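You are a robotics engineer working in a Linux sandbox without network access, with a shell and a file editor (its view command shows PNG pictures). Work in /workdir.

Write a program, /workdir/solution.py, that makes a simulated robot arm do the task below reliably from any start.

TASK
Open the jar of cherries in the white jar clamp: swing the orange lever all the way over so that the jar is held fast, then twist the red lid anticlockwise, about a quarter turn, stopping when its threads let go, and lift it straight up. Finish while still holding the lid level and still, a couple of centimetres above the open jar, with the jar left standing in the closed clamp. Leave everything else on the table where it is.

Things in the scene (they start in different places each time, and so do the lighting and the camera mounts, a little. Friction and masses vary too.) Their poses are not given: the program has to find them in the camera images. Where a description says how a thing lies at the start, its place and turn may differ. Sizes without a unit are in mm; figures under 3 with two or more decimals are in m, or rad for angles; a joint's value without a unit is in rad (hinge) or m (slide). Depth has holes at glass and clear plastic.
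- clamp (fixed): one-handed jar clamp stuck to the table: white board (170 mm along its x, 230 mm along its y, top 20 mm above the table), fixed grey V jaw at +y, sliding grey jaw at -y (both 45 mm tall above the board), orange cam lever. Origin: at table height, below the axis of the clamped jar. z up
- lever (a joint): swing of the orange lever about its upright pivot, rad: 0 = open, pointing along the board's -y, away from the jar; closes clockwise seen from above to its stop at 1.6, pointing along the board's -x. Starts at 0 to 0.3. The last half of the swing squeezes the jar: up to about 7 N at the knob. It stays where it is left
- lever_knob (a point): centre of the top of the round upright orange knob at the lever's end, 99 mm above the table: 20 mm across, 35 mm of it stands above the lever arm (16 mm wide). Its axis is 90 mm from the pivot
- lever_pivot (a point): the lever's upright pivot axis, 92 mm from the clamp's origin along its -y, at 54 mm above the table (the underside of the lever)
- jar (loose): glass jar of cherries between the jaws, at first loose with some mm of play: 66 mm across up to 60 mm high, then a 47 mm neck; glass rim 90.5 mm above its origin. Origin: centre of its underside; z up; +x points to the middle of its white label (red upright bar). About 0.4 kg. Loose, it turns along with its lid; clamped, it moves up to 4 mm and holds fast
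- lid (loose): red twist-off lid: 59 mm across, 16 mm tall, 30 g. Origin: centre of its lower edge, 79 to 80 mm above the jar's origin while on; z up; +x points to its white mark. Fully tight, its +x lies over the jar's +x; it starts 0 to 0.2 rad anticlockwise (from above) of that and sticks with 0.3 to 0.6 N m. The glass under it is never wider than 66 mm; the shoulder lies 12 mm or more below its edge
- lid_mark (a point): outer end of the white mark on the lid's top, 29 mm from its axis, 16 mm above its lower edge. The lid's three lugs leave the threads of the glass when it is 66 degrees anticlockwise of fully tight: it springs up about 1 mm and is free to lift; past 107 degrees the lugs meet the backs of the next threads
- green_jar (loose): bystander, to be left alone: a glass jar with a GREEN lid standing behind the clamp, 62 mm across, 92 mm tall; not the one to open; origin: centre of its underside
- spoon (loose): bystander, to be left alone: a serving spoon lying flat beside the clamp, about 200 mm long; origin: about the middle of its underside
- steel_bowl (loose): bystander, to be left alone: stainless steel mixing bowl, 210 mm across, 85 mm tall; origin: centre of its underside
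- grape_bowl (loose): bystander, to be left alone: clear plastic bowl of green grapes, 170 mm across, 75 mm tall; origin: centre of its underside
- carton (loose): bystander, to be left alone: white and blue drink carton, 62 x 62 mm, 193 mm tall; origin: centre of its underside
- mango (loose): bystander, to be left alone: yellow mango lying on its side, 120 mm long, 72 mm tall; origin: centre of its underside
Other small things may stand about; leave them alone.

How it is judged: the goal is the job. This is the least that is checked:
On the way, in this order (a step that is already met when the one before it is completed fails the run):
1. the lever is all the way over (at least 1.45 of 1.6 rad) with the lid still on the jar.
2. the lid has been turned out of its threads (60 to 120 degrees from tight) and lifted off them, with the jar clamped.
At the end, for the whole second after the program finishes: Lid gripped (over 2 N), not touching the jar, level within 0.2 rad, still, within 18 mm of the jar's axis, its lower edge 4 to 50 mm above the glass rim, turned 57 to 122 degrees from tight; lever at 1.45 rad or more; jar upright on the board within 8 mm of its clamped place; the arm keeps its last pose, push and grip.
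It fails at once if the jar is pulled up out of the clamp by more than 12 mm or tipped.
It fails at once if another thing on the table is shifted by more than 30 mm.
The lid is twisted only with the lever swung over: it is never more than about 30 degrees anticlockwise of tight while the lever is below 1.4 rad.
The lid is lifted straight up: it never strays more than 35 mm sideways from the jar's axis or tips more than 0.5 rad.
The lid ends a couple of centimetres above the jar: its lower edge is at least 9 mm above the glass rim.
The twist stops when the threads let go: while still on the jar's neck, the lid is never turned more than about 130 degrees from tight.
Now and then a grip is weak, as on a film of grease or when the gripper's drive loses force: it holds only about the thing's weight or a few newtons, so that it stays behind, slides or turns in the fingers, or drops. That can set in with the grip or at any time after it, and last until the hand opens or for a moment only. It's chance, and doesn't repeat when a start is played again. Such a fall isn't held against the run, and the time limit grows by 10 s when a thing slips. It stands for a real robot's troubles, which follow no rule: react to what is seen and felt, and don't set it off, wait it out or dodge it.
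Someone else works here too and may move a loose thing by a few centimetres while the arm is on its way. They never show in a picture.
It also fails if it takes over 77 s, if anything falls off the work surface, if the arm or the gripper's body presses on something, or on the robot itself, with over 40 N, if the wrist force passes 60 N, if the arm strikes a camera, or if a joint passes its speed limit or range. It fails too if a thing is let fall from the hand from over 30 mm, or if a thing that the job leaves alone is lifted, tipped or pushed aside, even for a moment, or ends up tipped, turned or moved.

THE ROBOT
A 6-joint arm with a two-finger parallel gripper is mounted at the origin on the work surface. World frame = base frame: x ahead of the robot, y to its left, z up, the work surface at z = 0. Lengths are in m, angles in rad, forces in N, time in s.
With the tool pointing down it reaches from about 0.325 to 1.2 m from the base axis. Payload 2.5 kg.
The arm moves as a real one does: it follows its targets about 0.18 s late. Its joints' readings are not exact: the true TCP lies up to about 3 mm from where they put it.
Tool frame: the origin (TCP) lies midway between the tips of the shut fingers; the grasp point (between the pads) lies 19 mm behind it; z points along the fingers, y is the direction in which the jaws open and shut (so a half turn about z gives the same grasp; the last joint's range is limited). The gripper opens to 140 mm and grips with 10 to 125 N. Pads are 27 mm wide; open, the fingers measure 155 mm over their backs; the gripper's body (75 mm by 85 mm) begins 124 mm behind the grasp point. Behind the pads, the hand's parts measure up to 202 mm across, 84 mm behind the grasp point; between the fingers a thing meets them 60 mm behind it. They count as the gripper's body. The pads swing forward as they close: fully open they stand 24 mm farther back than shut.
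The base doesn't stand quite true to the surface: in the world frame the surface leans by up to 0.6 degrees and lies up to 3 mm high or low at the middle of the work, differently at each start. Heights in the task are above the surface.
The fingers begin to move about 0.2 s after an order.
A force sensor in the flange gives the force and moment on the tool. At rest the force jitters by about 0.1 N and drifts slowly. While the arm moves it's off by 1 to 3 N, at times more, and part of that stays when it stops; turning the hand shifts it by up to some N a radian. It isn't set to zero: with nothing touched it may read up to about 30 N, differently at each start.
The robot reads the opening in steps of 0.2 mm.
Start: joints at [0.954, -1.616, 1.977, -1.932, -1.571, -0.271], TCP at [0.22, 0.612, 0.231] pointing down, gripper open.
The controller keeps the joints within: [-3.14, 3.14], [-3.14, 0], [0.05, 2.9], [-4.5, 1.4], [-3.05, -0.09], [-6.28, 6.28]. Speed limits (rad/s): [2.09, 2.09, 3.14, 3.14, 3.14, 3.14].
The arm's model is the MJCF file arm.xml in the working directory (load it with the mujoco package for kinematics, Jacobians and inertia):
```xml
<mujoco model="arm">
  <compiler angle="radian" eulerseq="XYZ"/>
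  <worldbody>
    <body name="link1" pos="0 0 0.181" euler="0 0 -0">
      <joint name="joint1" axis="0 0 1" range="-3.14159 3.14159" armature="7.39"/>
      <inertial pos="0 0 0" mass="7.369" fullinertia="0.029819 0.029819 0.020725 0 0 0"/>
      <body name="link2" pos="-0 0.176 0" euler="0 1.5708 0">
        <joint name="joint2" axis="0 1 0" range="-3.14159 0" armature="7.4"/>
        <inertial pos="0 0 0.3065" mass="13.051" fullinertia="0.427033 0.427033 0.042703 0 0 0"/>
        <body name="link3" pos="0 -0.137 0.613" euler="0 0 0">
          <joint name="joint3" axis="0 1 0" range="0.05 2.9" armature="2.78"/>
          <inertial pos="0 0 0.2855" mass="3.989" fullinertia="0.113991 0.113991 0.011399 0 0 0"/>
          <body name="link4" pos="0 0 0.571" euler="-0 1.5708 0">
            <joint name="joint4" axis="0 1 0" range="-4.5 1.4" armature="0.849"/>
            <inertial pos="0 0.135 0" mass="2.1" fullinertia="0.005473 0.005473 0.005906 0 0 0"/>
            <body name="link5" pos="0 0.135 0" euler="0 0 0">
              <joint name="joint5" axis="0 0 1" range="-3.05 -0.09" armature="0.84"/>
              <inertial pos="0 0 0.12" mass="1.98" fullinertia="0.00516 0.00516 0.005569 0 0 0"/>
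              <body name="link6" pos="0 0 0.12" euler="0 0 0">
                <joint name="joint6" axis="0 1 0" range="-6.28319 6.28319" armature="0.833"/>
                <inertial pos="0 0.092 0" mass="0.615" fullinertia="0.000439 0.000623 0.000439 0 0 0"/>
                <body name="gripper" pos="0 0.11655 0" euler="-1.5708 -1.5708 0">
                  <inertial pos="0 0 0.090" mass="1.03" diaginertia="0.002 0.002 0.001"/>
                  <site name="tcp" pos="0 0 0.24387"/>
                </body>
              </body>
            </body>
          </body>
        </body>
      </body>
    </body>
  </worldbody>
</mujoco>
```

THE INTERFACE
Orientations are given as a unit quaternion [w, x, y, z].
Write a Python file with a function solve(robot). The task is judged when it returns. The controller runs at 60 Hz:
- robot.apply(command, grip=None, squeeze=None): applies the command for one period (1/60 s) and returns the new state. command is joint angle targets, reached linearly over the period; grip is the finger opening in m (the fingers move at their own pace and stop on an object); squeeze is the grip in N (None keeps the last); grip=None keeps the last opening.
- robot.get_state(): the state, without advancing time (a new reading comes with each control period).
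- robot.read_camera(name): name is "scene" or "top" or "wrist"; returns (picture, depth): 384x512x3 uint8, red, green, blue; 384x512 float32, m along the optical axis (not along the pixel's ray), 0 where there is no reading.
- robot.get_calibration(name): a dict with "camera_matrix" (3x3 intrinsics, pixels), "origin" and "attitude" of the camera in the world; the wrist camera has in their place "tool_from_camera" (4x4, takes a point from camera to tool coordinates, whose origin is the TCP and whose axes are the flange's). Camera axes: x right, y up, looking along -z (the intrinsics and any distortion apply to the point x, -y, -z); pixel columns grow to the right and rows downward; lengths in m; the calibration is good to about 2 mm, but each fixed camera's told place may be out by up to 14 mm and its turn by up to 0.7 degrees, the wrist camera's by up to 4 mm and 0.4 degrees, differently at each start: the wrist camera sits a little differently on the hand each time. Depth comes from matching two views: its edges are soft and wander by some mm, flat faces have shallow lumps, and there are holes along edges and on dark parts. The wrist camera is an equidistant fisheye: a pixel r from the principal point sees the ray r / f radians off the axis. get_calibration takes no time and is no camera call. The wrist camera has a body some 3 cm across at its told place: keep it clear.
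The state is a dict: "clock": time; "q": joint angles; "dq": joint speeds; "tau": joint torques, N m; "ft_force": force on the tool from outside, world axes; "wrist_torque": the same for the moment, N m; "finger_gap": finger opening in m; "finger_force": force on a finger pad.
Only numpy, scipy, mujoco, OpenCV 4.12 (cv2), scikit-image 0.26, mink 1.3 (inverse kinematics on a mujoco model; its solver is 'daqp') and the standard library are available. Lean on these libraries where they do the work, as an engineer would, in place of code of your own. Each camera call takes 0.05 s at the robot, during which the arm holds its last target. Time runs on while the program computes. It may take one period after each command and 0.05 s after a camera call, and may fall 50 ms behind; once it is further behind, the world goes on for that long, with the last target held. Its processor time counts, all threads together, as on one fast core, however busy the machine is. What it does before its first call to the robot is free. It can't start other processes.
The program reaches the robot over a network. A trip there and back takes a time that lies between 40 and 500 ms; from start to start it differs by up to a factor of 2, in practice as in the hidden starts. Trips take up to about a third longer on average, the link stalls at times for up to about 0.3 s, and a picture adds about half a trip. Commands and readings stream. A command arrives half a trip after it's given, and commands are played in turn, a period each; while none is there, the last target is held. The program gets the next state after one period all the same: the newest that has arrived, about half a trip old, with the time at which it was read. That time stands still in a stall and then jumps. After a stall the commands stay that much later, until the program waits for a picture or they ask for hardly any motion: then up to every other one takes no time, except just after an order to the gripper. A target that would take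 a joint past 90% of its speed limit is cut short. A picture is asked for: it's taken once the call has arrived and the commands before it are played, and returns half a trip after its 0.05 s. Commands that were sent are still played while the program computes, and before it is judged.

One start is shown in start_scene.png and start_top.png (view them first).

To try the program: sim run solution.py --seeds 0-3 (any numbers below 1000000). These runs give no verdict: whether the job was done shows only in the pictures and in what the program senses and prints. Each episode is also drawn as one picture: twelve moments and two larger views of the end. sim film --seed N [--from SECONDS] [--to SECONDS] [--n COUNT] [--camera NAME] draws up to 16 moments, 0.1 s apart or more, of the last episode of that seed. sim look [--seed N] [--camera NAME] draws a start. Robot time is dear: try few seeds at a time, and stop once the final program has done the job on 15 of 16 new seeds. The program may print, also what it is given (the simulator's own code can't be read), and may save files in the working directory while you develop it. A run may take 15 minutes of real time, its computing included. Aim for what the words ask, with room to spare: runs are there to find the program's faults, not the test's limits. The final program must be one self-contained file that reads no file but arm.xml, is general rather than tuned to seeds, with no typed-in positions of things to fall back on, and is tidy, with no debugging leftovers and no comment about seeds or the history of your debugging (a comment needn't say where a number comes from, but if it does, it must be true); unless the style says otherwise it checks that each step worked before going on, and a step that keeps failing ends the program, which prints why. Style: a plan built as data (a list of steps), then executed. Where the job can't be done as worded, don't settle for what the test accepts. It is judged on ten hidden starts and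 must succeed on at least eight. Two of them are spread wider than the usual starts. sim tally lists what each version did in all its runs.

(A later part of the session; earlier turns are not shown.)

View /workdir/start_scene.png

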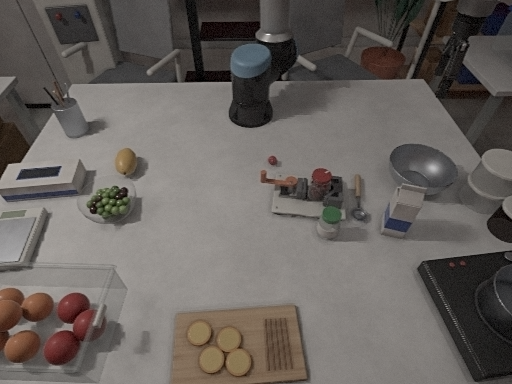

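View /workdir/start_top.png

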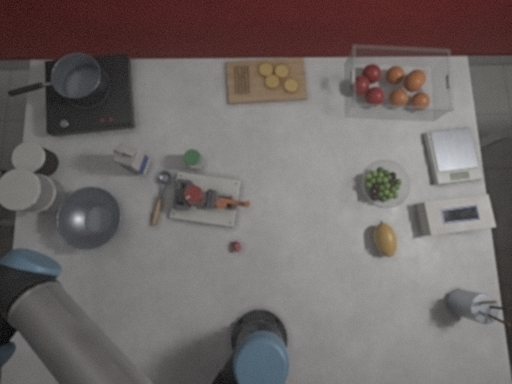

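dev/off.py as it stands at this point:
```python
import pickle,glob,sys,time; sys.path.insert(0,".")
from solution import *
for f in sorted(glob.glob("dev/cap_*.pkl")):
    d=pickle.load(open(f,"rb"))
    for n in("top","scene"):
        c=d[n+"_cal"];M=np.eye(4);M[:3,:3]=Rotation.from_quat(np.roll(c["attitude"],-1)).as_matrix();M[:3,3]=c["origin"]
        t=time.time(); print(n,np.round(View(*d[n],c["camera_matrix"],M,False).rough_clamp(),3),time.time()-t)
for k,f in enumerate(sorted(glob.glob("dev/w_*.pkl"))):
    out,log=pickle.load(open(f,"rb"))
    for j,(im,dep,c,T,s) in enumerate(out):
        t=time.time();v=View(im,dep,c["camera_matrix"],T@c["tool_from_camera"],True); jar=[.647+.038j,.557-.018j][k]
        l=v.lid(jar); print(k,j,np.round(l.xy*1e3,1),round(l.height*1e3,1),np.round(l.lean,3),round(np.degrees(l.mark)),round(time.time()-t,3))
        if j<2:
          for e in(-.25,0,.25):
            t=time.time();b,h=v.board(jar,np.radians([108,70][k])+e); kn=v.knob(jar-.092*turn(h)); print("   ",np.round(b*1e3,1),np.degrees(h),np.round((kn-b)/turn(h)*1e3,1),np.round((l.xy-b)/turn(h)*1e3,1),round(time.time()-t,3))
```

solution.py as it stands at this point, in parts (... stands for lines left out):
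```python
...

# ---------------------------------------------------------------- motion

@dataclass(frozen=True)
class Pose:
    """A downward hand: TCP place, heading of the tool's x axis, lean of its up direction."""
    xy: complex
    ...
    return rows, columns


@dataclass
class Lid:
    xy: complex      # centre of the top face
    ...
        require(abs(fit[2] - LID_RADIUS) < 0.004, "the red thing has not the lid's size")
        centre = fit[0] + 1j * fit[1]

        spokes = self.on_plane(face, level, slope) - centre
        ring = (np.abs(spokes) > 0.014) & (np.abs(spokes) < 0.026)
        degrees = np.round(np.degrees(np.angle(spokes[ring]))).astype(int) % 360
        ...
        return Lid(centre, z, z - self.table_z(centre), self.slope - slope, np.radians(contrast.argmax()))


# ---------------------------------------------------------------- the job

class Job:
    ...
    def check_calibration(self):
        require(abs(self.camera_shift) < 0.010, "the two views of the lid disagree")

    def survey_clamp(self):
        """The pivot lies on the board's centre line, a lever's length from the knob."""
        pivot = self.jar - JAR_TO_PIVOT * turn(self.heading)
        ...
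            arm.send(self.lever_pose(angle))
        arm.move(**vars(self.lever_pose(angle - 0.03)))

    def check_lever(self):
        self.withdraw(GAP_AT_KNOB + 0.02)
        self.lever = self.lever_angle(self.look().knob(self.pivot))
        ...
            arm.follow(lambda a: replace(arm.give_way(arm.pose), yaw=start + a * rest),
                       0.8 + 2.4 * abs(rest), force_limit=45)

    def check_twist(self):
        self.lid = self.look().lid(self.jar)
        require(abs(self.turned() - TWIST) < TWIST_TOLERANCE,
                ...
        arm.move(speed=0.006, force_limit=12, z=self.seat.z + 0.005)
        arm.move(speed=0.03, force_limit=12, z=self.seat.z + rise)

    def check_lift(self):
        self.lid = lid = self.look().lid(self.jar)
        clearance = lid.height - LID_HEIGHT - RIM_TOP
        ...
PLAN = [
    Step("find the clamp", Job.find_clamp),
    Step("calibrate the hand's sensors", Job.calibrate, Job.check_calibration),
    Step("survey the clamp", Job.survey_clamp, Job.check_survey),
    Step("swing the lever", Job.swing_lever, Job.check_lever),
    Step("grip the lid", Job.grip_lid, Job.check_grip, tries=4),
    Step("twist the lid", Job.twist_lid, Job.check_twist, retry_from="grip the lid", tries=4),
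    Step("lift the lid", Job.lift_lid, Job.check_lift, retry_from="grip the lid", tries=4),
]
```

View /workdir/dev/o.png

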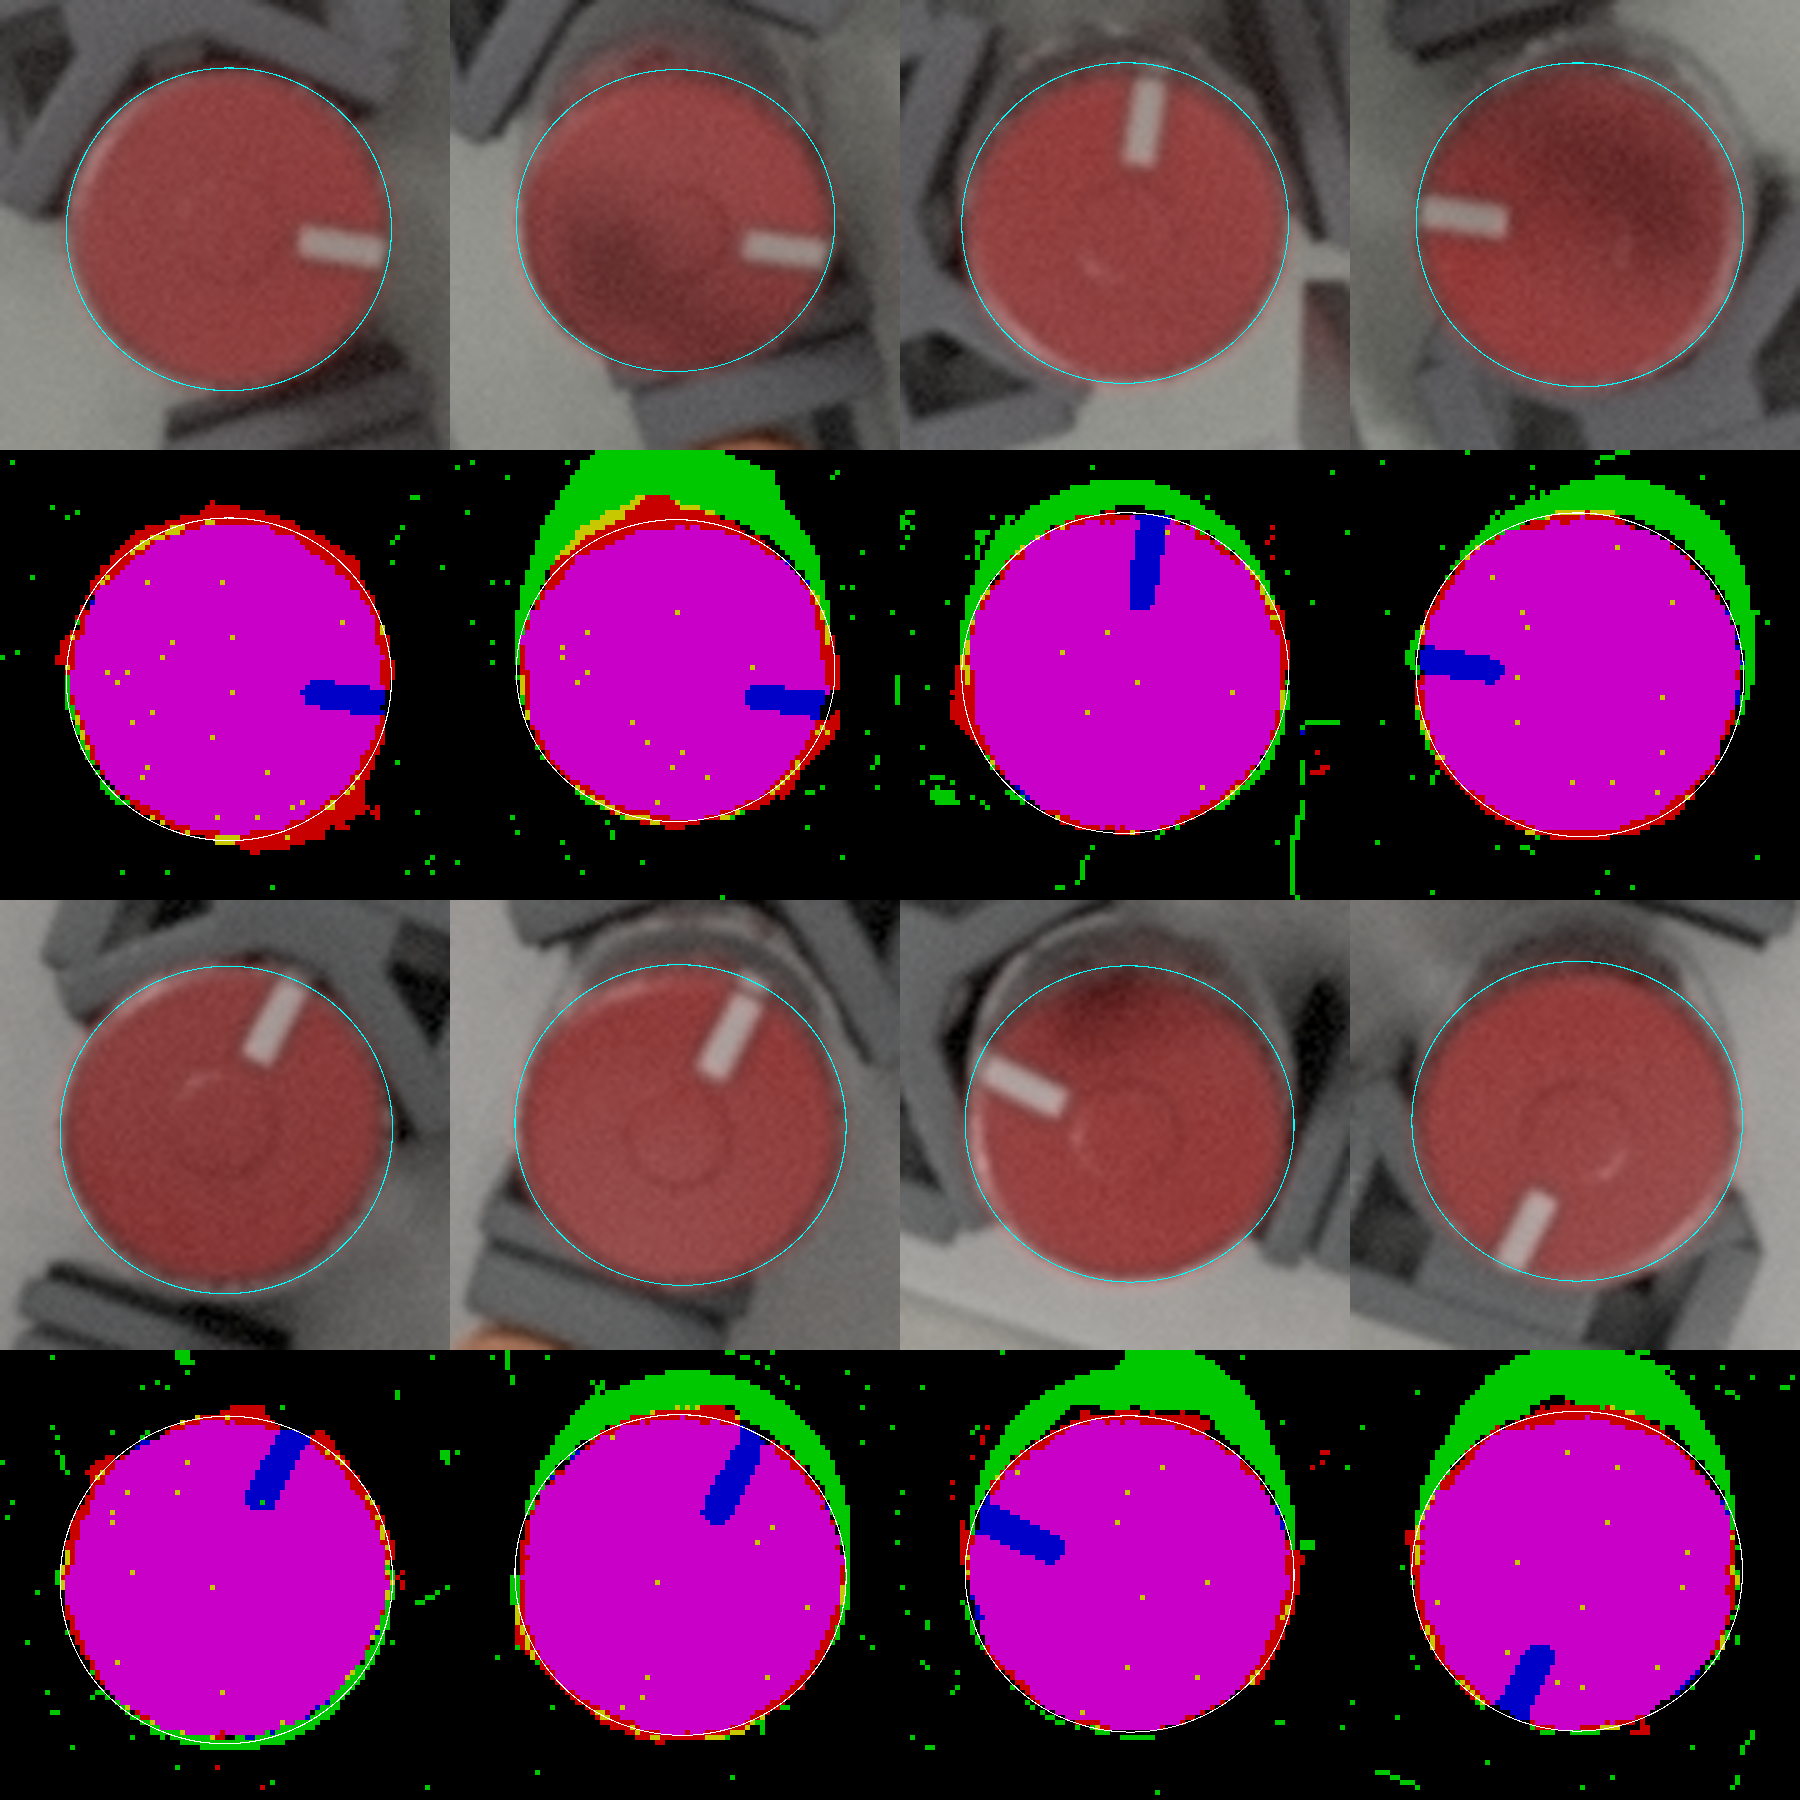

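```bash
cd /workdir; python - <<'E'
s=open("solution.py").read()
a=s.index("        spokes = self.on_plane(face"); b=s.index("# ---------------------------------------------------------------- the job")
s=s[:a]+'''        disc = ndimage.binary_dilation(red_face, iterations=6)
        mark = mark_heading(self.on_plane(disc, level, slope) - centre, self.paleness[disc])
        z = level + dot(slope, centre)
        return Lid(centre, z, z - self.table_z(centre), self.slope - slope, mark)


'''+s[b:]
s=s.replace('''@dataclass
class Lid:''','''def mark_heading(spokes, paleness):
    """Heading of the pale radial bar, given the lid's pixels relative to its centre."""
    ring = (np.abs(spokes) > 0.014) & (np.abs(spokes) < 0.026)
    degrees = np.round(np.degrees(np.angle(spokes[ring]))).astype(int) % 360
    sums, counts = (ndimage.gaussian_filter1d(np.bincount(degrees, w, 360), 4.0, mode="wrap")
                    for w in (paleness[ring], np.ones(len(degrees))))
    profile = sums / np.maximum(counts, 1e-9)
    contrast = profile - np.maximum(np.roll(profile, 22), np.roll(profile, -22))
    require(contrast.max() > 0.12, "the lid's mark is not in sight")
    heading = np.radians(contrast.argmax())

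    # The bar's own axis does not depend on how well the centre is known.
    local = spokes / turn(heading)
    bar = (local.real > 0.015) & (local.real < 0.026) & (np.abs(local.imag) < 0.005)
    weight = np.maximum(paleness[bar] - profile[contrast.argmax()] + 0.7 * contrast.max(), 0)
    return heading + np.polyfit(local.real[bar], local.imag[bar], 1, w=np.sqrt(weight))[0]


@dataclass
class Lid:''')
open("solution.py","w").write(s)
E
python dev/off.py | grep '^[01] '
cat > dev/run.py <<'E'
import pickle,sys,types
S=types.ModuleType("S"); sys.modules["S"]=S; exec(compile(open("solution.py").read(),"solution.py","exec"),S.__dict__)
import numpy as np
def solve(robot):
    log=[];pics=[];J=[];cur=[""]
    class R:
        get_state=staticmethod(robot.get_state); get_calibration=staticmethod(robot.get_calibration)
        def apply(s,*a,**k):
            st=robot.apply(*a,**k); arm=J[0].arm; p=arm.pose
            log.append((cur[0],(p.xy.real,p.xy.imag,p.z,p.yaw),st,arm.fixed_bias,arm.turning_bias)); return st
        def read_camera(s,n):
            r=robot.read_camera(n); pics.append((cur[0],n,r,robot.get_calibration(n),robot.get_state())); return r
    def wrapf(f):
        if f is None: return None
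        def g(job):
            J[:]=[job]; cur[0]=f.__name__; n=len(log)
            try: f(job)
            finally:
                a=job.arm; x=""
                if f.__name__=="calibrate": x="shift %s slope %s bias %s"%(np.round(job.camera_shift*1e3,1),np.round(job.table_slope,4),np.round(a.turning_bias,1))
                if f.__name__=="survey_clamp": x="lever %.2f jar-piv %s head %.2f jar %s"%(job.lever,np.round((job.jar-job.pivot)/S.turn(job.heading)*1e3,1),job.heading,np.round(job.jar,3))
                if f.__name__=="check_lever": x="lever %.3f"%job.lever
                if f.__name__ in("grip_lid","check_twist","check_lift") and job.lid: x="off %s h %.1f lean %.3f turned %.1f gap %.1f ff %.0f"%(np.round((job.lid.xy-job.jar)*1e3,1),job.lid.height*1e3,abs(job.lid.lean),np.degrees(job.turned()),a.state["finger_gap"]*1e3,a.state["finger_force"])
                if x: print("%5.1f"%a.state["clock"],f.__name__,x)
        return g
    S.PLAN[:]=[S.replace(s,action=wrapf(s.action),check=wrapf(s.check)) for s in S.PLAN]
    try: S.solve(R())
    finally:
        name="dev/r_%d.pkl"%int(robot.get_calibration("top")["origin"][0]*1e7); print(name); pickle.dump((log,pics),open(name,"wb"))
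E
sim run dev/run.py --seeds 0
```

```text
0 0 (646+38j) 115.5 (-0.001+0.005j) 354 0.168
0 1 (646.7+38.7j) 115.6 (-0.005+0.005j) 351 0.218
0 2 (647+40.3j) 115.5 (-0.002+0.005j) 351 0.127
0 3 (649.9+44.1j) 115.5 (-0.001+0.005j) 351 0.128
0 4 (653.6+41.3j) 115.5 0j 350 0.104
0 5 (653.3+40.9j) 115.4 (-0.001-0.002j) 352 0.122
1 0 (556.8-19j) 115.0 (-0.002-0.003j) 62 0.111
1 1 (558-18.6j) 115.0 (-0.001+0.001j) 64 0.113
1 2 (557.8-16j) 114.9 (-0.001+0.003j) 63 0.101
1 3 (556.8-15.7j) 114.9 (0.001-0.001j) 64 0.11
1 4 (557.6-14.7j) 114.9 (-0.001-0.003j) 64 0.09
1 5 (558-16.6j) 114.9 (-0.001-0.005j) 65 0.097
seed 0: ran (34.17 s, 0.05 s of it while the program computed)
  peaks (forces smoothed over 0.04 s; joint_speed as a share of its limit): {'wrist_N': 23.14, 'joint_speed': 0.62}
  printed:
      7.7 calibrate shift (-1-0.1j) slope (-0.0053+0.0073j) bias (5.7+0.8j)
      9.4 survey_clamp lever 0.24 jar-piv (87.3-3.8j) head 1.24 jar (0.558-0.016j)
     19.5 check_lever lever 1.568
     24.4 grip_lid off 0j h 114.9 lean 0.001 turned 0.0 gap 55.6 ff 60
     29.3 check_twist off (0.6+0.1j) h 115.7 lean 0.006 turned 79.9 gap 55.6 ff 60
     32.7 check_lift off (0.3+0.1j) h 146.1 lean 0.005 turned 79.7 gap 55.6 ff 60
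    The jar is open.
    dev/r_2975130.pkl
seed 0 drawn, picture: /workdir/pics/film_7_0.png
1 run
```

View /workdir/pics/film_7_0.png

```bash
cd /workdir; cat > dev/lg.py <<'E'
import pickle,sys; sys.path.insert(0,".")
from solution import *
np.set_printoptions(precision=1,suppress=True,linewidth=200,floatmode="fixed")
log,pics=pickle.load(open(sys.argv[1],"rb")); t0,t1,st=float(sys.argv[2]),float(sys.argv[3]),int(sys.argv[4])
cfg=mink.Configuration(mujoco.MjModel.from_xml_path("arm.xml"))
for n,p,s,fb,tb in log[::st]:
    if t0<s["clock"]<t1:
        cfg.update(s["q"]);T=cfg.get_transform_frame_to_world("tcp","site").as_matrix();y=np.angle(flat(T[:3,0]));b=tb*turn(y)
        f=s["ft_force"]-fb-[b.real,b.imag,0]
        print("%.2f %-11s"%(s["clock"],n),np.array(p[:3])*1e3,"%.3f"%p[3],"|",T[:3,3]*1e3,"%.3f"%y,"Ftool",f@T[:3,:3],"Mz %.2f gap %.1f ff %.1f"%(s["wrist_torque"][2],s["finger_gap"]*1e3,s["finger_force"]))
im=[p[2][0][...,::-1] for p in pics if p[1]=="wrist"]
while len(im)%4: im.append(im[0]*0)
cv2.imwrite("dev/o.png",np.vstack([np.hstack(im[i:i+4]) for i in range(0,len(im),4)]))
E
python dev/lg.py dev/r_2975130.pkl 11 33 10
```

View /workdir/dev/o.png

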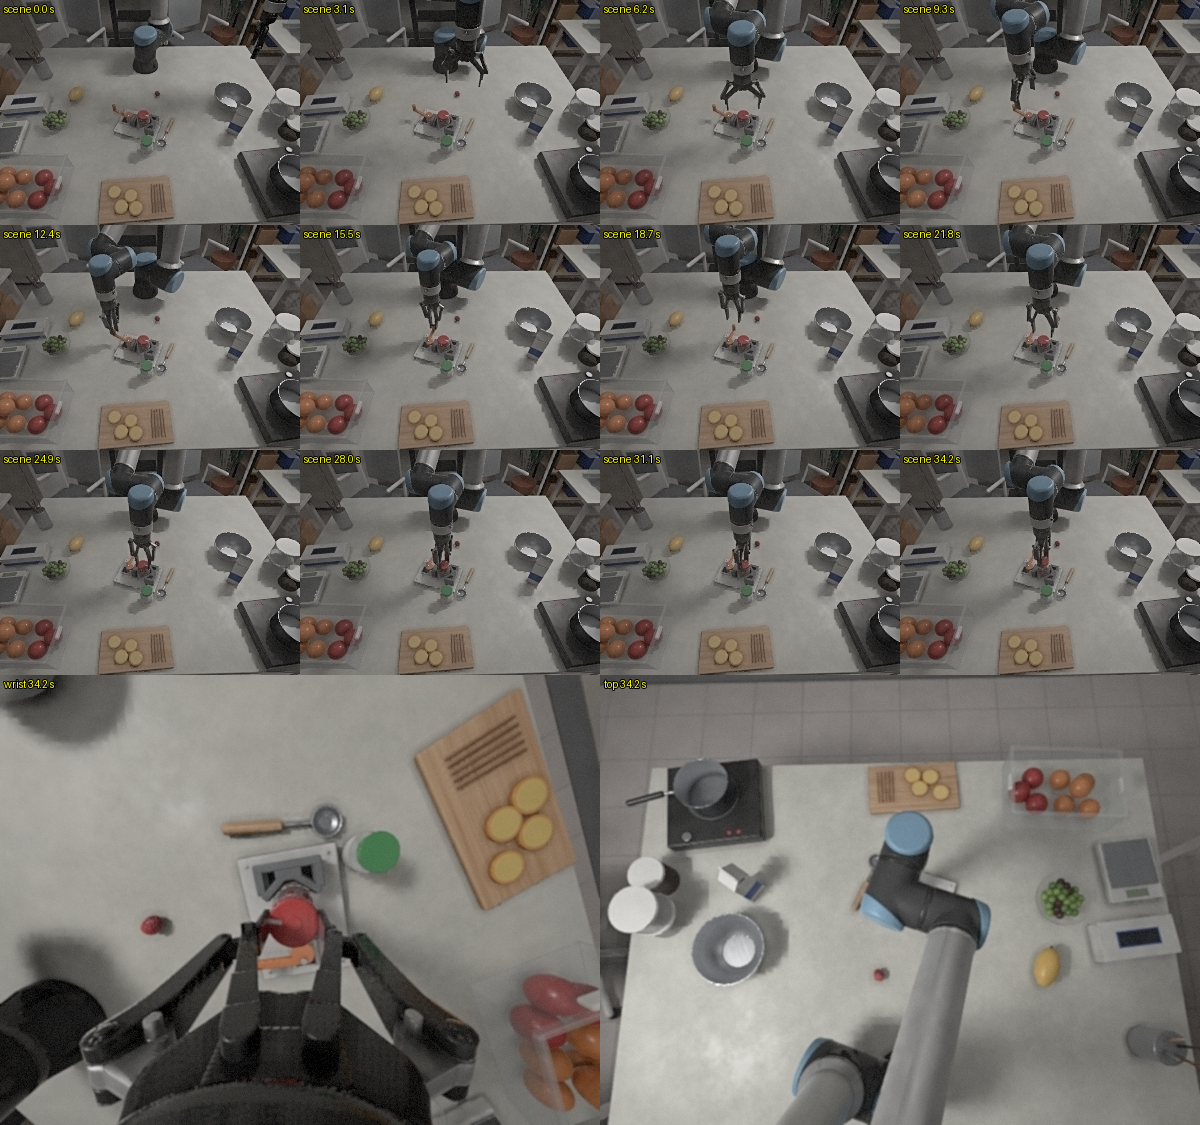

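```text
11.01 swing_lever [ 476.5 -172.2  124.8] 0.995 | [ 476.5 -172.2  127.8] 0.995 Ftool [0.2 0.0 0.1] Mz -0.11 gap 40.0 ff 0.0
11.17 swing_lever [ 476.5 -172.2  116.9] 0.995 | [ 476.6 -172.2  127.6] 0.995 Ftool [-0.1 -0.5 -0.1] Mz -0.10 gap 40.0 ff 0.0
11.34 swing_lever [ 476.5 -172.2  105.2] 0.995 | [ 476.6 -172.2  124.8] 0.995 Ftool [ 0.0 -0.3  0.2] Mz -0.09 gap 40.0 ff 0.0
11.51 swing_lever [ 476.5 -172.2   93.0] 0.995 | [ 476.6 -172.2  117.6] 0.995 Ftool [-0.1  0.2  0.8] Mz -0.10 gap 40.0 ff 0.0
11.68 swing_lever [ 476.5 -172.2   83.7] 0.995 | [ 476.6 -172.2  106.2] 0.995 Ftool [-0.7  0.6 -1.1] Mz -0.10 gap 40.0 ff 0.0
11.82 swing_lever [ 476.5 -172.2   79.4] 0.995 | [ 476.6 -172.2   96.4] 0.995 Ftool [-0.8 -0.3 -0.4] Mz -0.09 gap 40.0 ff 0.0
12.00 swing_lever [ 476.5 -172.2   78.8] 0.995 | [ 476.5 -172.1   86.2] 0.995 Ftool [-0.4  0.5  0.6] Mz -0.11 gap 40.0 ff 0.0
12.18 swing_lever [ 476.5 -172.2   78.8] 0.995 | [ 476.5 -172.1   80.5] 0.995 Ftool [-0.3  0.4  0.5] Mz -0.10 gap 40.0 ff 0.0
12.32 swing_lever [ 476.5 -172.2   78.8] 0.995 | [ 476.5 -172.1   79.1] 0.995 Ftool [ 0.1 -0.3  0.1] Mz -0.11 gap 40.0 ff 0.0
12.51 swing_lever [ 476.5 -172.1   78.8] 0.994 | [ 476.5 -172.2   78.9] 0.995 Ftool [ 0.3 -0.2  0.1] Mz -0.10 gap 23.9 ff 0.0
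12.68 swing_lever [ 476.0 -171.8   78.8] 0.987 | [ 476.6 -172.2   78.8] 0.995 Ftool [-0.0 -0.1  0.0] Mz -0.09 gap 23.9 ff 0.0
12.84 swing_lever [ 474.2 -170.6   78.8] 0.963 | [ 476.5 -172.1   78.8] 0.994 Ftool [-0.0 -0.1 -0.3] Mz -0.11 gap 23.9 ff 0.0
13.01 swing_lever [ 470.8 -168.1   78.9] 0.917 | [ 476.0 -171.8   78.8] 0.987 Ftool [-0.3  0.8 -0.2] Mz -0.10 gap 23.9 ff 0.0
13.17 swing_lever [ 465.9 -164.0   78.9] 0.845 | [ 474.7 -170.9   78.9] 0.968 Ftool [1.0 3.1 1.8] Mz -0.09 gap 23.9 ff 1.5
13.34 swing_lever [ 459.7 -158.0   79.0] 0.750 | [ 471.5 -168.5   78.9] 0.924 Ftool [1.4 3.6 2.5] Mz -0.07 gap 23.9 ff 1.5
13.51 swing_lever [ 453.0 -150.0   79.1] 0.633 | [ 466.9 -164.7   79.0] 0.857 Ftool [2.5 2.8 3.1] Mz -0.08 gap 23.9 ff 1.5
13.66 swing_lever [ 446.6 -139.9   79.2] 0.501 | [ 461.7 -159.7   79.1] 0.776 Ftool [2.2 3.7 2.4] Mz -0.05 gap 23.9 ff 1.5
13.82 swing_lever [ 441.3 -128.4   79.3] 0.360 | [ 455.3 -152.3   79.2] 0.666 Ftool [1.7 3.0 2.2] Mz -0.06 gap 23.9 ff 1.5
14.01 swing_lever [ 437.7 -116.0   79.4] 0.217 | [ 448.3 -141.8   79.4] 0.526 Ftool [2.4 3.3 0.7] Mz -0.07 gap 23.9 ff 1.5
14.18 swing_lever [ 435.9 -103.8   79.5] 0.079 | [ 442.9 -130.7   79.6] 0.387 Ftool [3.3 2.6 1.2] Mz -0.05 gap 23.9 ff 1.7
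14.35 swing_lever [435.7 -92.6  79.6] -0.046 | [ 438.9 -118.1   79.8] 0.238 Ftool [4.2 4.0 1.6] Mz -0.04 gap 23.9 ff 1.9
14.49 swing_lever [436.6 -83.0  79.7] -0.153 | [ 437.1 -107.8   79.9] 0.120 Ftool [4.4 3.7 1.2] Mz -0.02 gap 23.9 ff 2.0
14.68 swing_lever [438.1 -75.6  79.7] -0.236 | [436.4 -95.3  80.0] -0.020 Ftool [5.0 4.4 1.7] Mz -0.02 gap 23.9 ff 2.2
14.82 swing_lever [439.5 -70.5  79.8] -0.295 | [437.0 -86.5  80.1] -0.120 Ftool [4.3 4.5 0.9] Mz -0.01 gap 24.1 ff 2.3
15.01 swing_lever [440.4 -67.5  79.8] -0.330 | [438.4 -77.8  80.2] -0.218 Ftool [4.7 5.7 1.3] Mz -0.01 gap 24.1 ff 2.4
15.17 swing_lever [440.9 -66.3  79.8] -0.344 | [439.7 -72.6  80.3] -0.279 Ftool [4.9 4.6 0.7] Mz 0.01 gap 24.1 ff 2.5
15.34 swing_lever [440.9 -66.1  79.8] -0.347 | [440.8 -69.0  80.3] -0.321 Ftool [5.4 5.4 1.2] Mz -0.01 gap 24.1 ff 2.5
15.50 swing_lever [441.1 -65.6  79.8] -0.353 | [441.3 -67.4  80.3] -0.339 Ftool [6.2 5.5 0.6] Mz -0.00 gap 24.1 ff 2.5
15.68 swing_lever [441.3 -65.1  79.8] -0.358 | [441.5 -66.8  80.3] -0.346 Ftool [6.6 5.2 0.6] Mz -0.01 gap 24.1 ff 2.5
15.84 swing_lever [441.5 -64.6  79.8] -0.364 | [441.7 -66.4  80.3] -0.351 Ftool [6.0 4.9 1.0] Mz 0.00 gap 24.1 ff 2.5
16.01 swing_lever [441.7 -64.1  79.8] -0.370 | [441.8 -66.0  80.3] -0.357 Ftool [5.9 5.0 0.5] Mz 0.02 gap 24.1 ff 2.5
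16.18 swing_lever [441.9 -63.7  79.8] -0.376 | [442.0 -65.5  80.3] -0.363 Ftool [5.9 5.2 0.5] Mz 0.01 gap 24.1 ff 2.5
16.34 swing_lever [442.1 -63.2  79.8] -0.382 | [442.2 -65.0  80.3] -0.368 Ftool [6.3 5.4 0.8] Mz 0.01 gap 24.1 ff 2.5
16.51 swing_lever [442.3 -62.7  79.8] -0.388 | [442.4 -64.7  80.4] -0.374 Ftool [6.6 9.0 1.6] Mz 0.01 gap 24.1 ff 4.5
16.68 swing_lever [442.5 -62.2  79.8] -0.393 | [442.5 -64.5  80.4] -0.380 Ftool [ 7.3 12.6  2.3] Mz 0.01 gap 24.1 ff 6.3
16.83 swing_lever [442.3 -62.6  79.8] -0.389 | [442.6 -64.3  80.4] -0.385 Ftool [ 7.8 15.9  3.5] Mz 0.04 gap 24.1 ff 8.0
17.01 swing_lever [441.6 -64.3  79.8] -0.369 | [442.8 -64.1  80.5] -0.391 Ftool [ 9.1 20.4  4.2] Mz 0.05 gap 24.1 ff 10.0
17.18 check_lever [441.5 -64.6  79.8] -0.365 | [442.8 -64.2  80.5] -0.391 Ftool [ 8.7 19.7  4.2] Mz 0.05 gap 24.1 ff 9.9
17.33 check_lever [441.5 -64.6  79.8] -0.365 | [442.4 -64.7  80.4] -0.378 Ftool [6.9 9.8 2.3] Mz 0.02 gap 24.1 ff 4.8
17.51 check_lever [441.5 -64.6  79.8] -0.365 | [442.1 -65.0  80.3] -0.367 Ftool [ 4.0  4.2 -0.7] Mz -0.02 gap 24.1 ff 1.8
17.66 check_lever [441.5 -64.6  79.8] -0.365 | [441.5 -64.6  79.8] -0.365 Ftool [-0.2  0.2  0.4] Mz -0.06 gap 50.5 ff 0.0
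17.83 check_lever [441.5 -64.6  81.7] -0.365 | [441.5 -64.6  79.8] -0.365 Ftool [-0.2  0.3  0.8] Mz -0.06 gap 60.0 ff 0.0
17.98 check_lever [441.5 -64.6  95.5] -0.365 | [441.5 -64.6  79.8] -0.365 Ftool [-0.0  0.3  0.7] Mz -0.05 gap 60.0 ff 0.0
18.17 check_lever [441.5 -64.6 119.9] -0.365 | [441.4 -64.5  80.9] -0.364 Ftool [0.1 0.0 1.3] Mz -0.05 gap 60.0 ff 0.0
18.34 check_lever [441.5 -64.6 142.9] -0.365 | [441.3 -64.5  91.1] -0.365 Ftool [0.1 0.3 0.5] Mz -0.06 gap 60.0 ff 0.0
18.49 check_lever [441.5 -64.6 153.9] -0.365 | [441.5 -64.6 109.4] -0.365 Ftool [ 0.0 -0.0  0.7] Mz -0.05 gap 60.0 ff 0.0
18.68 check_lever [441.5 -64.6 154.8] -0.365 | [441.8 -64.8 133.4] -0.364 Ftool [ 0.5 -0.3  0.2] Mz -0.06 gap 60.0 ff 0.0
18.84 check_lever [441.5 -64.6 154.8] -0.365 | [441.7 -64.7 147.8] -0.364 Ftool [-0.8 -0.6  0.3] Mz -0.06 gap 60.0 ff 0.0
18.99 check_lever [441.5 -64.6 154.8] -0.365 | [441.7 -64.7 153.4] -0.364 Ftool [0.4 0.5 0.3] Mz -0.07 gap 60.0 ff 0.0
19.16 check_lever [441.5 -64.6 154.8] -0.365 | [441.6 -64.7 154.6] -0.364 Ftool [0.2 0.1 0.3] Mz -0.07 gap 60.0 ff 0.0
19.64 grip_lid    [445.4 -63.0 154.8] -0.364 | [441.5 -64.6 154.8] -0.364 Ftool [ 0.1 -0.3  0.3] Mz -0.07 gap 60.0 ff 0.0
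19.82 grip_lid    [472.1 -51.7 154.7] -0.357 | [441.5 -64.6 154.8] -0.364 Ftool [0.1 0.2 0.2] Mz -0.06 gap 60.0 ff 0.0
19.96 grip_lid    [515.1 -33.6 154.6] -0.346 | [444.4 -63.4 154.7] -0.364 Ftool [-0.7  1.1 -0.6] Mz -0.05 gap 69.9 ff 0.0
20.13 grip_lid    [548.8 -19.4 154.5] -0.338 | [465.3 -54.8 155.0] -0.359 Ftool [0.3 1.8 0.3] Mz -0.06 gap 85.0 ff 0.0
20.32 grip_lid    [557.9 -15.5 154.5] -0.335 | [507.0 -37.8 155.3] -0.348 Ftool [ 1.0 -0.7  0.4] Mz -0.07 gap 85.0 ff 0.0
20.48 grip_lid    [557.9 -15.5 154.5] -0.335 | [540.7 -23.3 155.0] -0.339 Ftool [ 0.3 -0.3 -0.2] Mz -0.05 gap 85.0 ff 0.0
20.65 grip_lid    [557.9 -15.5 154.5] -0.335 | [554.8 -17.0 154.6] -0.336 Ftool [ 0.8 -0.3  0.4] Mz -0.06 gap 85.0 ff 0.0
20.82 grip_lid    [557.9 -15.5 154.5] -0.335 | [557.4 -15.7 154.5] -0.335 Ftool [ 0.1 -0.0  0.1] Mz -0.04 gap 85.0 ff 0.0
21.30 grip_lid    [557.9 -15.5 154.5] -0.335 | [557.9 -15.5 154.5] -0.335 Ftool [-0.1 -0.3  0.2] Mz -0.05 gap 85.0 ff 0.0
21.46 grip_lid    [557.9 -15.5 153.9] -0.335 | [557.9 -15.5 154.5] -0.335 Ftool [-0.0 -0.1  0.2] Mz -0.05 gap 85.0 ff 0.0
21.63 grip_lid    [557.9 -15.5 149.5] -0.335 | [557.9 -15.5 154.5] -0.335 Ftool [0.1 0.3 0.0] Mz -0.07 gap 85.0 ff 0.0
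21.79 grip_lid    [557.8 -15.5 140.4] -0.335 | [557.9 -15.5 153.8] -0.335 Ftool [-0.0 -0.4 -0.4] Mz -0.05 gap 85.0 ff 0.0
21.96 grip_lid    [557.8 -15.4 128.0] -0.335 | [558.0 -15.5 150.3] -0.335 Ftool [ 0.3 -0.8 -0.6] Mz -0.08 gap 85.0 ff 0.0
22.12 grip_lid    [557.7 -15.4 115.1] -0.335 | [558.0 -15.5 142.4] -0.335 Ftool [ 0.4  0.7 -0.7] Mz -0.06 gap 85.0 ff 0.0
22.15 grip_lid    [557.7 -15.4 104.7] -0.335 | [558.0 -15.5 140.8] -0.335 Ftool [-0.0 -0.1  0.2] Mz -0.05 gap 85.0 ff 0.0
22.47 grip_lid    [557.7 -15.4  98.9] -0.335 | [557.6 -15.4 120.9] -0.335 Ftool [-0.2  0.0  0.5] Mz -0.05 gap 85.0 ff 0.0
22.62 grip_lid    [557.7 -15.4  97.4] -0.335 | [557.9 -15.5 116.2] -0.335 Ftool [-0.1  0.9 -0.6] Mz -0.05 gap 85.0 ff 0.0
22.78 grip_lid    [557.7 -15.4  97.4] -0.335 | [557.7 -15.4 107.6] -0.335 Ftool [0.3 0.3 0.6] Mz -0.06 gap 85.0 ff 0.0
22.97 grip_lid    [557.7 -15.4  97.4] -0.335 | [557.6 -15.4 100.3] -0.335 Ftool [-0.4  0.7  0.3] Mz -0.05 gap 85.0 ff 0.0
23.13 grip_lid    [557.7 -15.4  97.4] -0.335 | [557.6 -15.4  97.9] -0.335 Ftool [ 0.5  0.2 -0.5] Mz -0.06 gap 85.0 ff 0.0
23.30 grip_lid    [557.7 -15.4  97.4] -0.335 | [557.7 -15.4  97.5] -0.335 Ftool [ 0.2  0.1 -0.4] Mz -0.07 gap 85.0 ff 0.0
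23.46 grip_lid    [557.7 -15.4  97.4] -0.335 | [557.7 -15.4  97.4] -0.335 Ftool [ 0.1  0.0 -0.3] Mz -0.06 gap 85.0 ff 0.0
23.62 grip_lid    [557.7 -15.4  97.4] -0.335 | [557.7 -15.4  97.4] -0.335 Ftool [-0.2  0.0  0.1] Mz -0.06 gap 85.0 ff 0.0
23.79 grip_lid    [557.7 -15.4  97.4] -0.335 | [557.7 -15.4  97.4] -0.335 Ftool [-0.2  0.1  0.1] Mz -0.07 gap 75.2 ff 0.0
23.97 grip_lid    [557.7 -15.4  97.5] -0.335 | [558.0 -15.6  97.8] -0.335 Ftool [-1.9  1.0 -6.4] Mz -0.05 gap 55.6 ff 59.7
24.06 grip_lid    [557.7 -15.4  97.6] -0.335 | [558.0 -15.6  97.8] -0.335 Ftool [-1.7  1.2 -6.2] Mz -0.05 gap 55.6 ff 59.7
24.30 grip_lid    [557.7 -15.4  97.6] -0.335 | [558.0 -15.6  97.8] -0.335 Ftool [-1.2  1.1 -5.7] Mz -0.05 gap 55.6 ff 59.6
24.47 twist_lid   [557.7 -15.4  97.7] -0.335 | [558.0 -15.6  97.8] -0.335 Ftool [-1.2  0.9 -5.6] Mz -0.05 gap 55.6 ff 59.6
24.62 twist_lid   [557.7 -15.4  97.8] -0.332 | [558.0 -15.6  97.9] -0.335 Ftool [-0.2  0.9 -4.5] Mz -0.07 gap 55.6 ff 59.6
24.80 twist_lid   [557.7 -15.4  97.8] -0.323 | [557.9 -15.6  98.0] -0.335 Ftool [ 0.0  0.2 -3.1] Mz -0.06 gap 55.6 ff 59.6
24.93 twist_lid   [557.7 -15.4  97.8] -0.304 | [557.9 -15.5  98.0] -0.333 Ftool [ 0.2  0.5 -2.5] Mz -0.11 gap 55.6 ff 59.6
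25.12 twist_lid   [557.7 -15.4  97.8] -0.274 | [557.9 -15.5  98.0] -0.325 Ftool [ 0.5  0.4 -2.3] Mz -0.17 gap 55.6 ff 59.7
25.29 twist_lid   [557.7 -15.4  97.8] -0.230 | [557.9 -15.5  98.1] -0.308 Ftool [ 0.7 -0.1 -2.7] Mz -0.17 gap 55.6 ff 59.7
25.45 twist_lid   [557.7 -15.4  97.9] -0.174 | [557.9 -15.5  98.1] -0.282 Ftool [ 0.4 -0.4 -2.4] Mz -0.18 gap 55.6 ff 59.7
25.63 twist_lid   [557.7 -15.4  97.9] -0.105 | [557.9 -15.4  98.0] -0.237 Ftool [ 0.4  0.1 -2.2] Mz -0.20 gap 55.6 ff 59.7
25.80 twist_lid   [557.7 -15.4  97.9] -0.025 | [557.9 -15.5  98.1] -0.184 Ftool [-0.5  0.1 -3.0] Mz -0.15 gap 55.6 ff 59.8
25.97 twist_lid   [557.7 -15.4  97.9] 0.064 | [558.0 -15.5  98.2] -0.117 Ftool [ 0.0 -0.3 -4.3] Mz -0.17 gap 55.6 ff 59.8
26.12 twist_lid   [557.7 -15.4  98.0] 0.161 | [558.0 -15.5  98.2] -0.044 Ftool [ 0.8 -0.2 -4.3] Mz -0.18 gap 55.6 ff 59.8
26.30 twist_lid   [557.7 -15.4  98.0] 0.263 | [558.0 -15.5  98.3] 0.046 Ftool [ 0.6 -0.8 -3.4] Mz -0.17 gap 55.6 ff 59.9
26.46 twist_lid   [557.7 -15.4  98.0] 0.368 | [558.1 -15.5  98.4] 0.134 Ftool [ 0.3 -1.0 -5.0] Mz -0.17 gap 55.6 ff 59.9
26.63 twist_lid   [557.7 -15.4  98.1] 0.473 | [558.1 -15.5  98.4] 0.239 Ftool [ 0.4 -1.7 -4.6] Mz -0.16 gap 55.6 ff 59.9
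26.79 twist_lid   [557.7 -15.4  98.2] 0.575 | [558.1 -15.4  98.5] 0.338 Ftool [-0.3 -1.6 -5.2] Mz -0.17 gap 55.6 ff 60.0
26.92 twist_lid   [557.7 -15.4  98.2] 0.671 | [558.1 -15.5  98.5] 0.416 Ftool [ 0.9 -1.6 -5.4] Mz -0.16 gap 55.6 ff 60.0
27.10 twist_lid   [557.7 -15.4  98.3] 0.760 | [558.1 -15.4  98.6] 0.529 Ftool [ 2.0 -0.9 -5.5] Mz -0.17 gap 55.6 ff 60.0
27.28 twist_lid   [557.7 -15.4  98.4] 0.838 | [558.1 -15.4  98.7] 0.593 Ftool [ 1.3 -1.2 -5.4] Mz -0.16 gap 55.6 ff 60.0
27.47 twist_lid   [557.7 -15.4  98.4] 0.906 | [558.1 -15.4  98.7] 0.655 Ftool [ 1.6 -1.8 -6.0] Mz -0.16 gap 55.6 ff 59.9
27.63 twist_lid   [557.7 -15.4  98.5] 0.961 | [558.1 -15.4  98.7] 0.739 Ftool [ 1.1 -1.6 -5.7] Mz -0.16 gap 55.6 ff 59.9
27.78 twist_lid   [557.7 -15.4  98.6] 1.003 | [558.0 -15.4  98.7] 0.811 Ftool [ 1.6 -1.4 -4.7] Mz -0.14 gap 55.6 ff 59.9
27.97 twist_lid   [557.7 -15.4  98.6] 1.032 | [558.0 -15.4  98.7] 0.889 Ftool [ 0.6 -0.6 -3.6] Mz -0.15 gap 55.6 ff 59.8
28.12 twist_lid   [557.7 -15.4  98.6] 1.050 | [558.0 -15.4  98.8] 0.944 Ftool [ 1.7 -0.6 -3.4] Mz -0.14 gap 55.6 ff 59.8
28.30 twist_lid   [557.7 -15.4  98.7] 1.059 | [557.9 -15.4  98.8] 0.992 Ftool [ 1.1 -0.7 -3.0] Mz -0.13 gap 55.6 ff 59.7
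28.42 twist_lid   [557.7 -15.4  98.7] 1.061 | [557.9 -15.4  98.8] 1.016 Ftool [ 0.6 -0.9 -3.3] Mz -0.14 gap 55.6 ff 59.7
28.42 check_twist [557.7 -15.4  98.7] 1.061 | [557.9 -15.4  98.8] 1.016 Ftool [ 0.6 -0.9 -3.3] Mz -0.14 gap 55.6 ff 59.7
28.79 check_twist [557.7 -15.4  98.7] 1.061 | [557.9 -15.4  98.8] 1.056 Ftool [ 1.0 -0.1 -2.1] Mz -0.13 gap 55.6 ff 59.7
28.95 check_twist [557.7 -15.4  98.7] 1.061 | [557.9 -15.4  98.9] 1.060 Ftool [ 1.1 -0.0 -1.8] Mz -0.12 gap 55.6 ff 59.7
29.45 lift_lid    [557.7 -15.4  98.7] 1.061 | [557.8 -15.4  98.9] 1.061 Ftool [ 1.0 -0.4 -1.7] Mz -0.12 gap 55.6 ff 59.7
29.60 lift_lid    [557.7 -15.4  98.8] 1.061 | [557.8 -15.4  98.9] 1.061 Ftool [-0.1  0.2  0.1] Mz -0.12 gap 55.6 ff 59.7
29.75 lift_lid    [557.7 -15.4  99.3] 1.061 | [557.8 -15.4  98.9] 1.061 Ftool [0.3 0.2 0.2] Mz -0.13 gap 55.6 ff 59.7
29.95 lift_lid    [557.7 -15.4 100.2] 1.061 | [557.8 -15.4  98.9] 1.061 Ftool [-0.2  0.1  1.5] Mz -0.11 gap 55.6 ff 59.8
30.11 lift_lid    [557.7 -15.4 101.5] 1.061 | [557.6 -15.3  99.2] 1.061 Ftool [-1.1  0.1  2.5] Mz -0.11 gap 55.6 ff 60.0
30.15 lift_lid    [557.7 -15.4 102.6] 1.061 | [557.6 -15.3  99.3] 1.061 Ftool [-1.1 -0.1  2.2] Mz -0.10 gap 55.6 ff 60.0
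30.45 lift_lid    [557.7 -15.4 103.4] 1.061 | [557.6 -15.3 100.9] 1.061 Ftool [-0.8  0.1  2.5] Mz -0.12 gap 55.6 ff 60.0
30.62 lift_lid    [557.7 -15.4 103.7] 1.061 | [557.6 -15.3 101.5] 1.061 Ftool [-0.7 -0.1  2.2] Mz -0.11 gap 55.6 ff 60.0
30.78 lift_lid    [557.7 -15.4 103.8] 1.061 | [557.6 -15.3 102.5] 1.061 Ftool [-0.2 -0.2  2.1] Mz -0.10 gap 55.6 ff 60.0
30.93 lift_lid    [557.7 -15.4 105.1] 1.061 | [557.6 -15.3 103.2] 1.061 Ftool [-0.9  0.2  2.2] Mz -0.11 gap 55.6 ff 60.0
31.11 lift_lid    [557.7 -15.4 109.0] 1.061 | [557.6 -15.3 103.7] 1.061 Ftool [-1.0  0.2  2.5] Mz -0.11 gap 55.6 ff 60.0
31.27 lift_lid    [557.7 -15.4 114.7] 1.061 | [557.6 -15.3 104.6] 1.061 Ftool [-0.6  0.3  3.0] Mz -0.10 gap 55.6 ff 60.0
31.43 lift_lid    [557.7 -15.4 121.0] 1.061 | [557.6 -15.3 107.5] 1.061 Ftool [-1.5  0.3  2.5] Mz -0.12 gap 55.6 ff 60.0
31.61 lift_lid    [557.7 -15.4 126.1] 1.061 | [557.6 -15.3 112.8] 1.061 Ftool [-0.8 -0.1  2.2] Mz -0.10 gap 55.6 ff 60.0
31.77 lift_lid    [557.7 -15.4 128.9] 1.061 | [557.6 -15.3 118.8] 1.061 Ftool [-0.6  0.3  2.3] Mz -0.10 gap 55.6 ff 60.0
31.82 lift_lid    [557.7 -15.4 129.5] 1.061 | [557.7 -15.4 120.3] 1.061 Ftool [-0.4  0.6  2.1] Mz -0.10 gap 55.6 ff 60.0
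32.12 check_lift  [557.7 -15.4 129.5] 1.061 | [557.7 -15.4 127.7] 1.061 Ftool [-0.7 -0.3  2.3] Mz -0.11 gap 55.6 ff 60.0
32.27 check_lift  [557.7 -15.4 129.5] 1.061 | [557.6 -15.3 128.8] 1.061 Ftool [-1.2 -0.2  2.4] Mz -0.10 gap 55.6 ff 60.0
```

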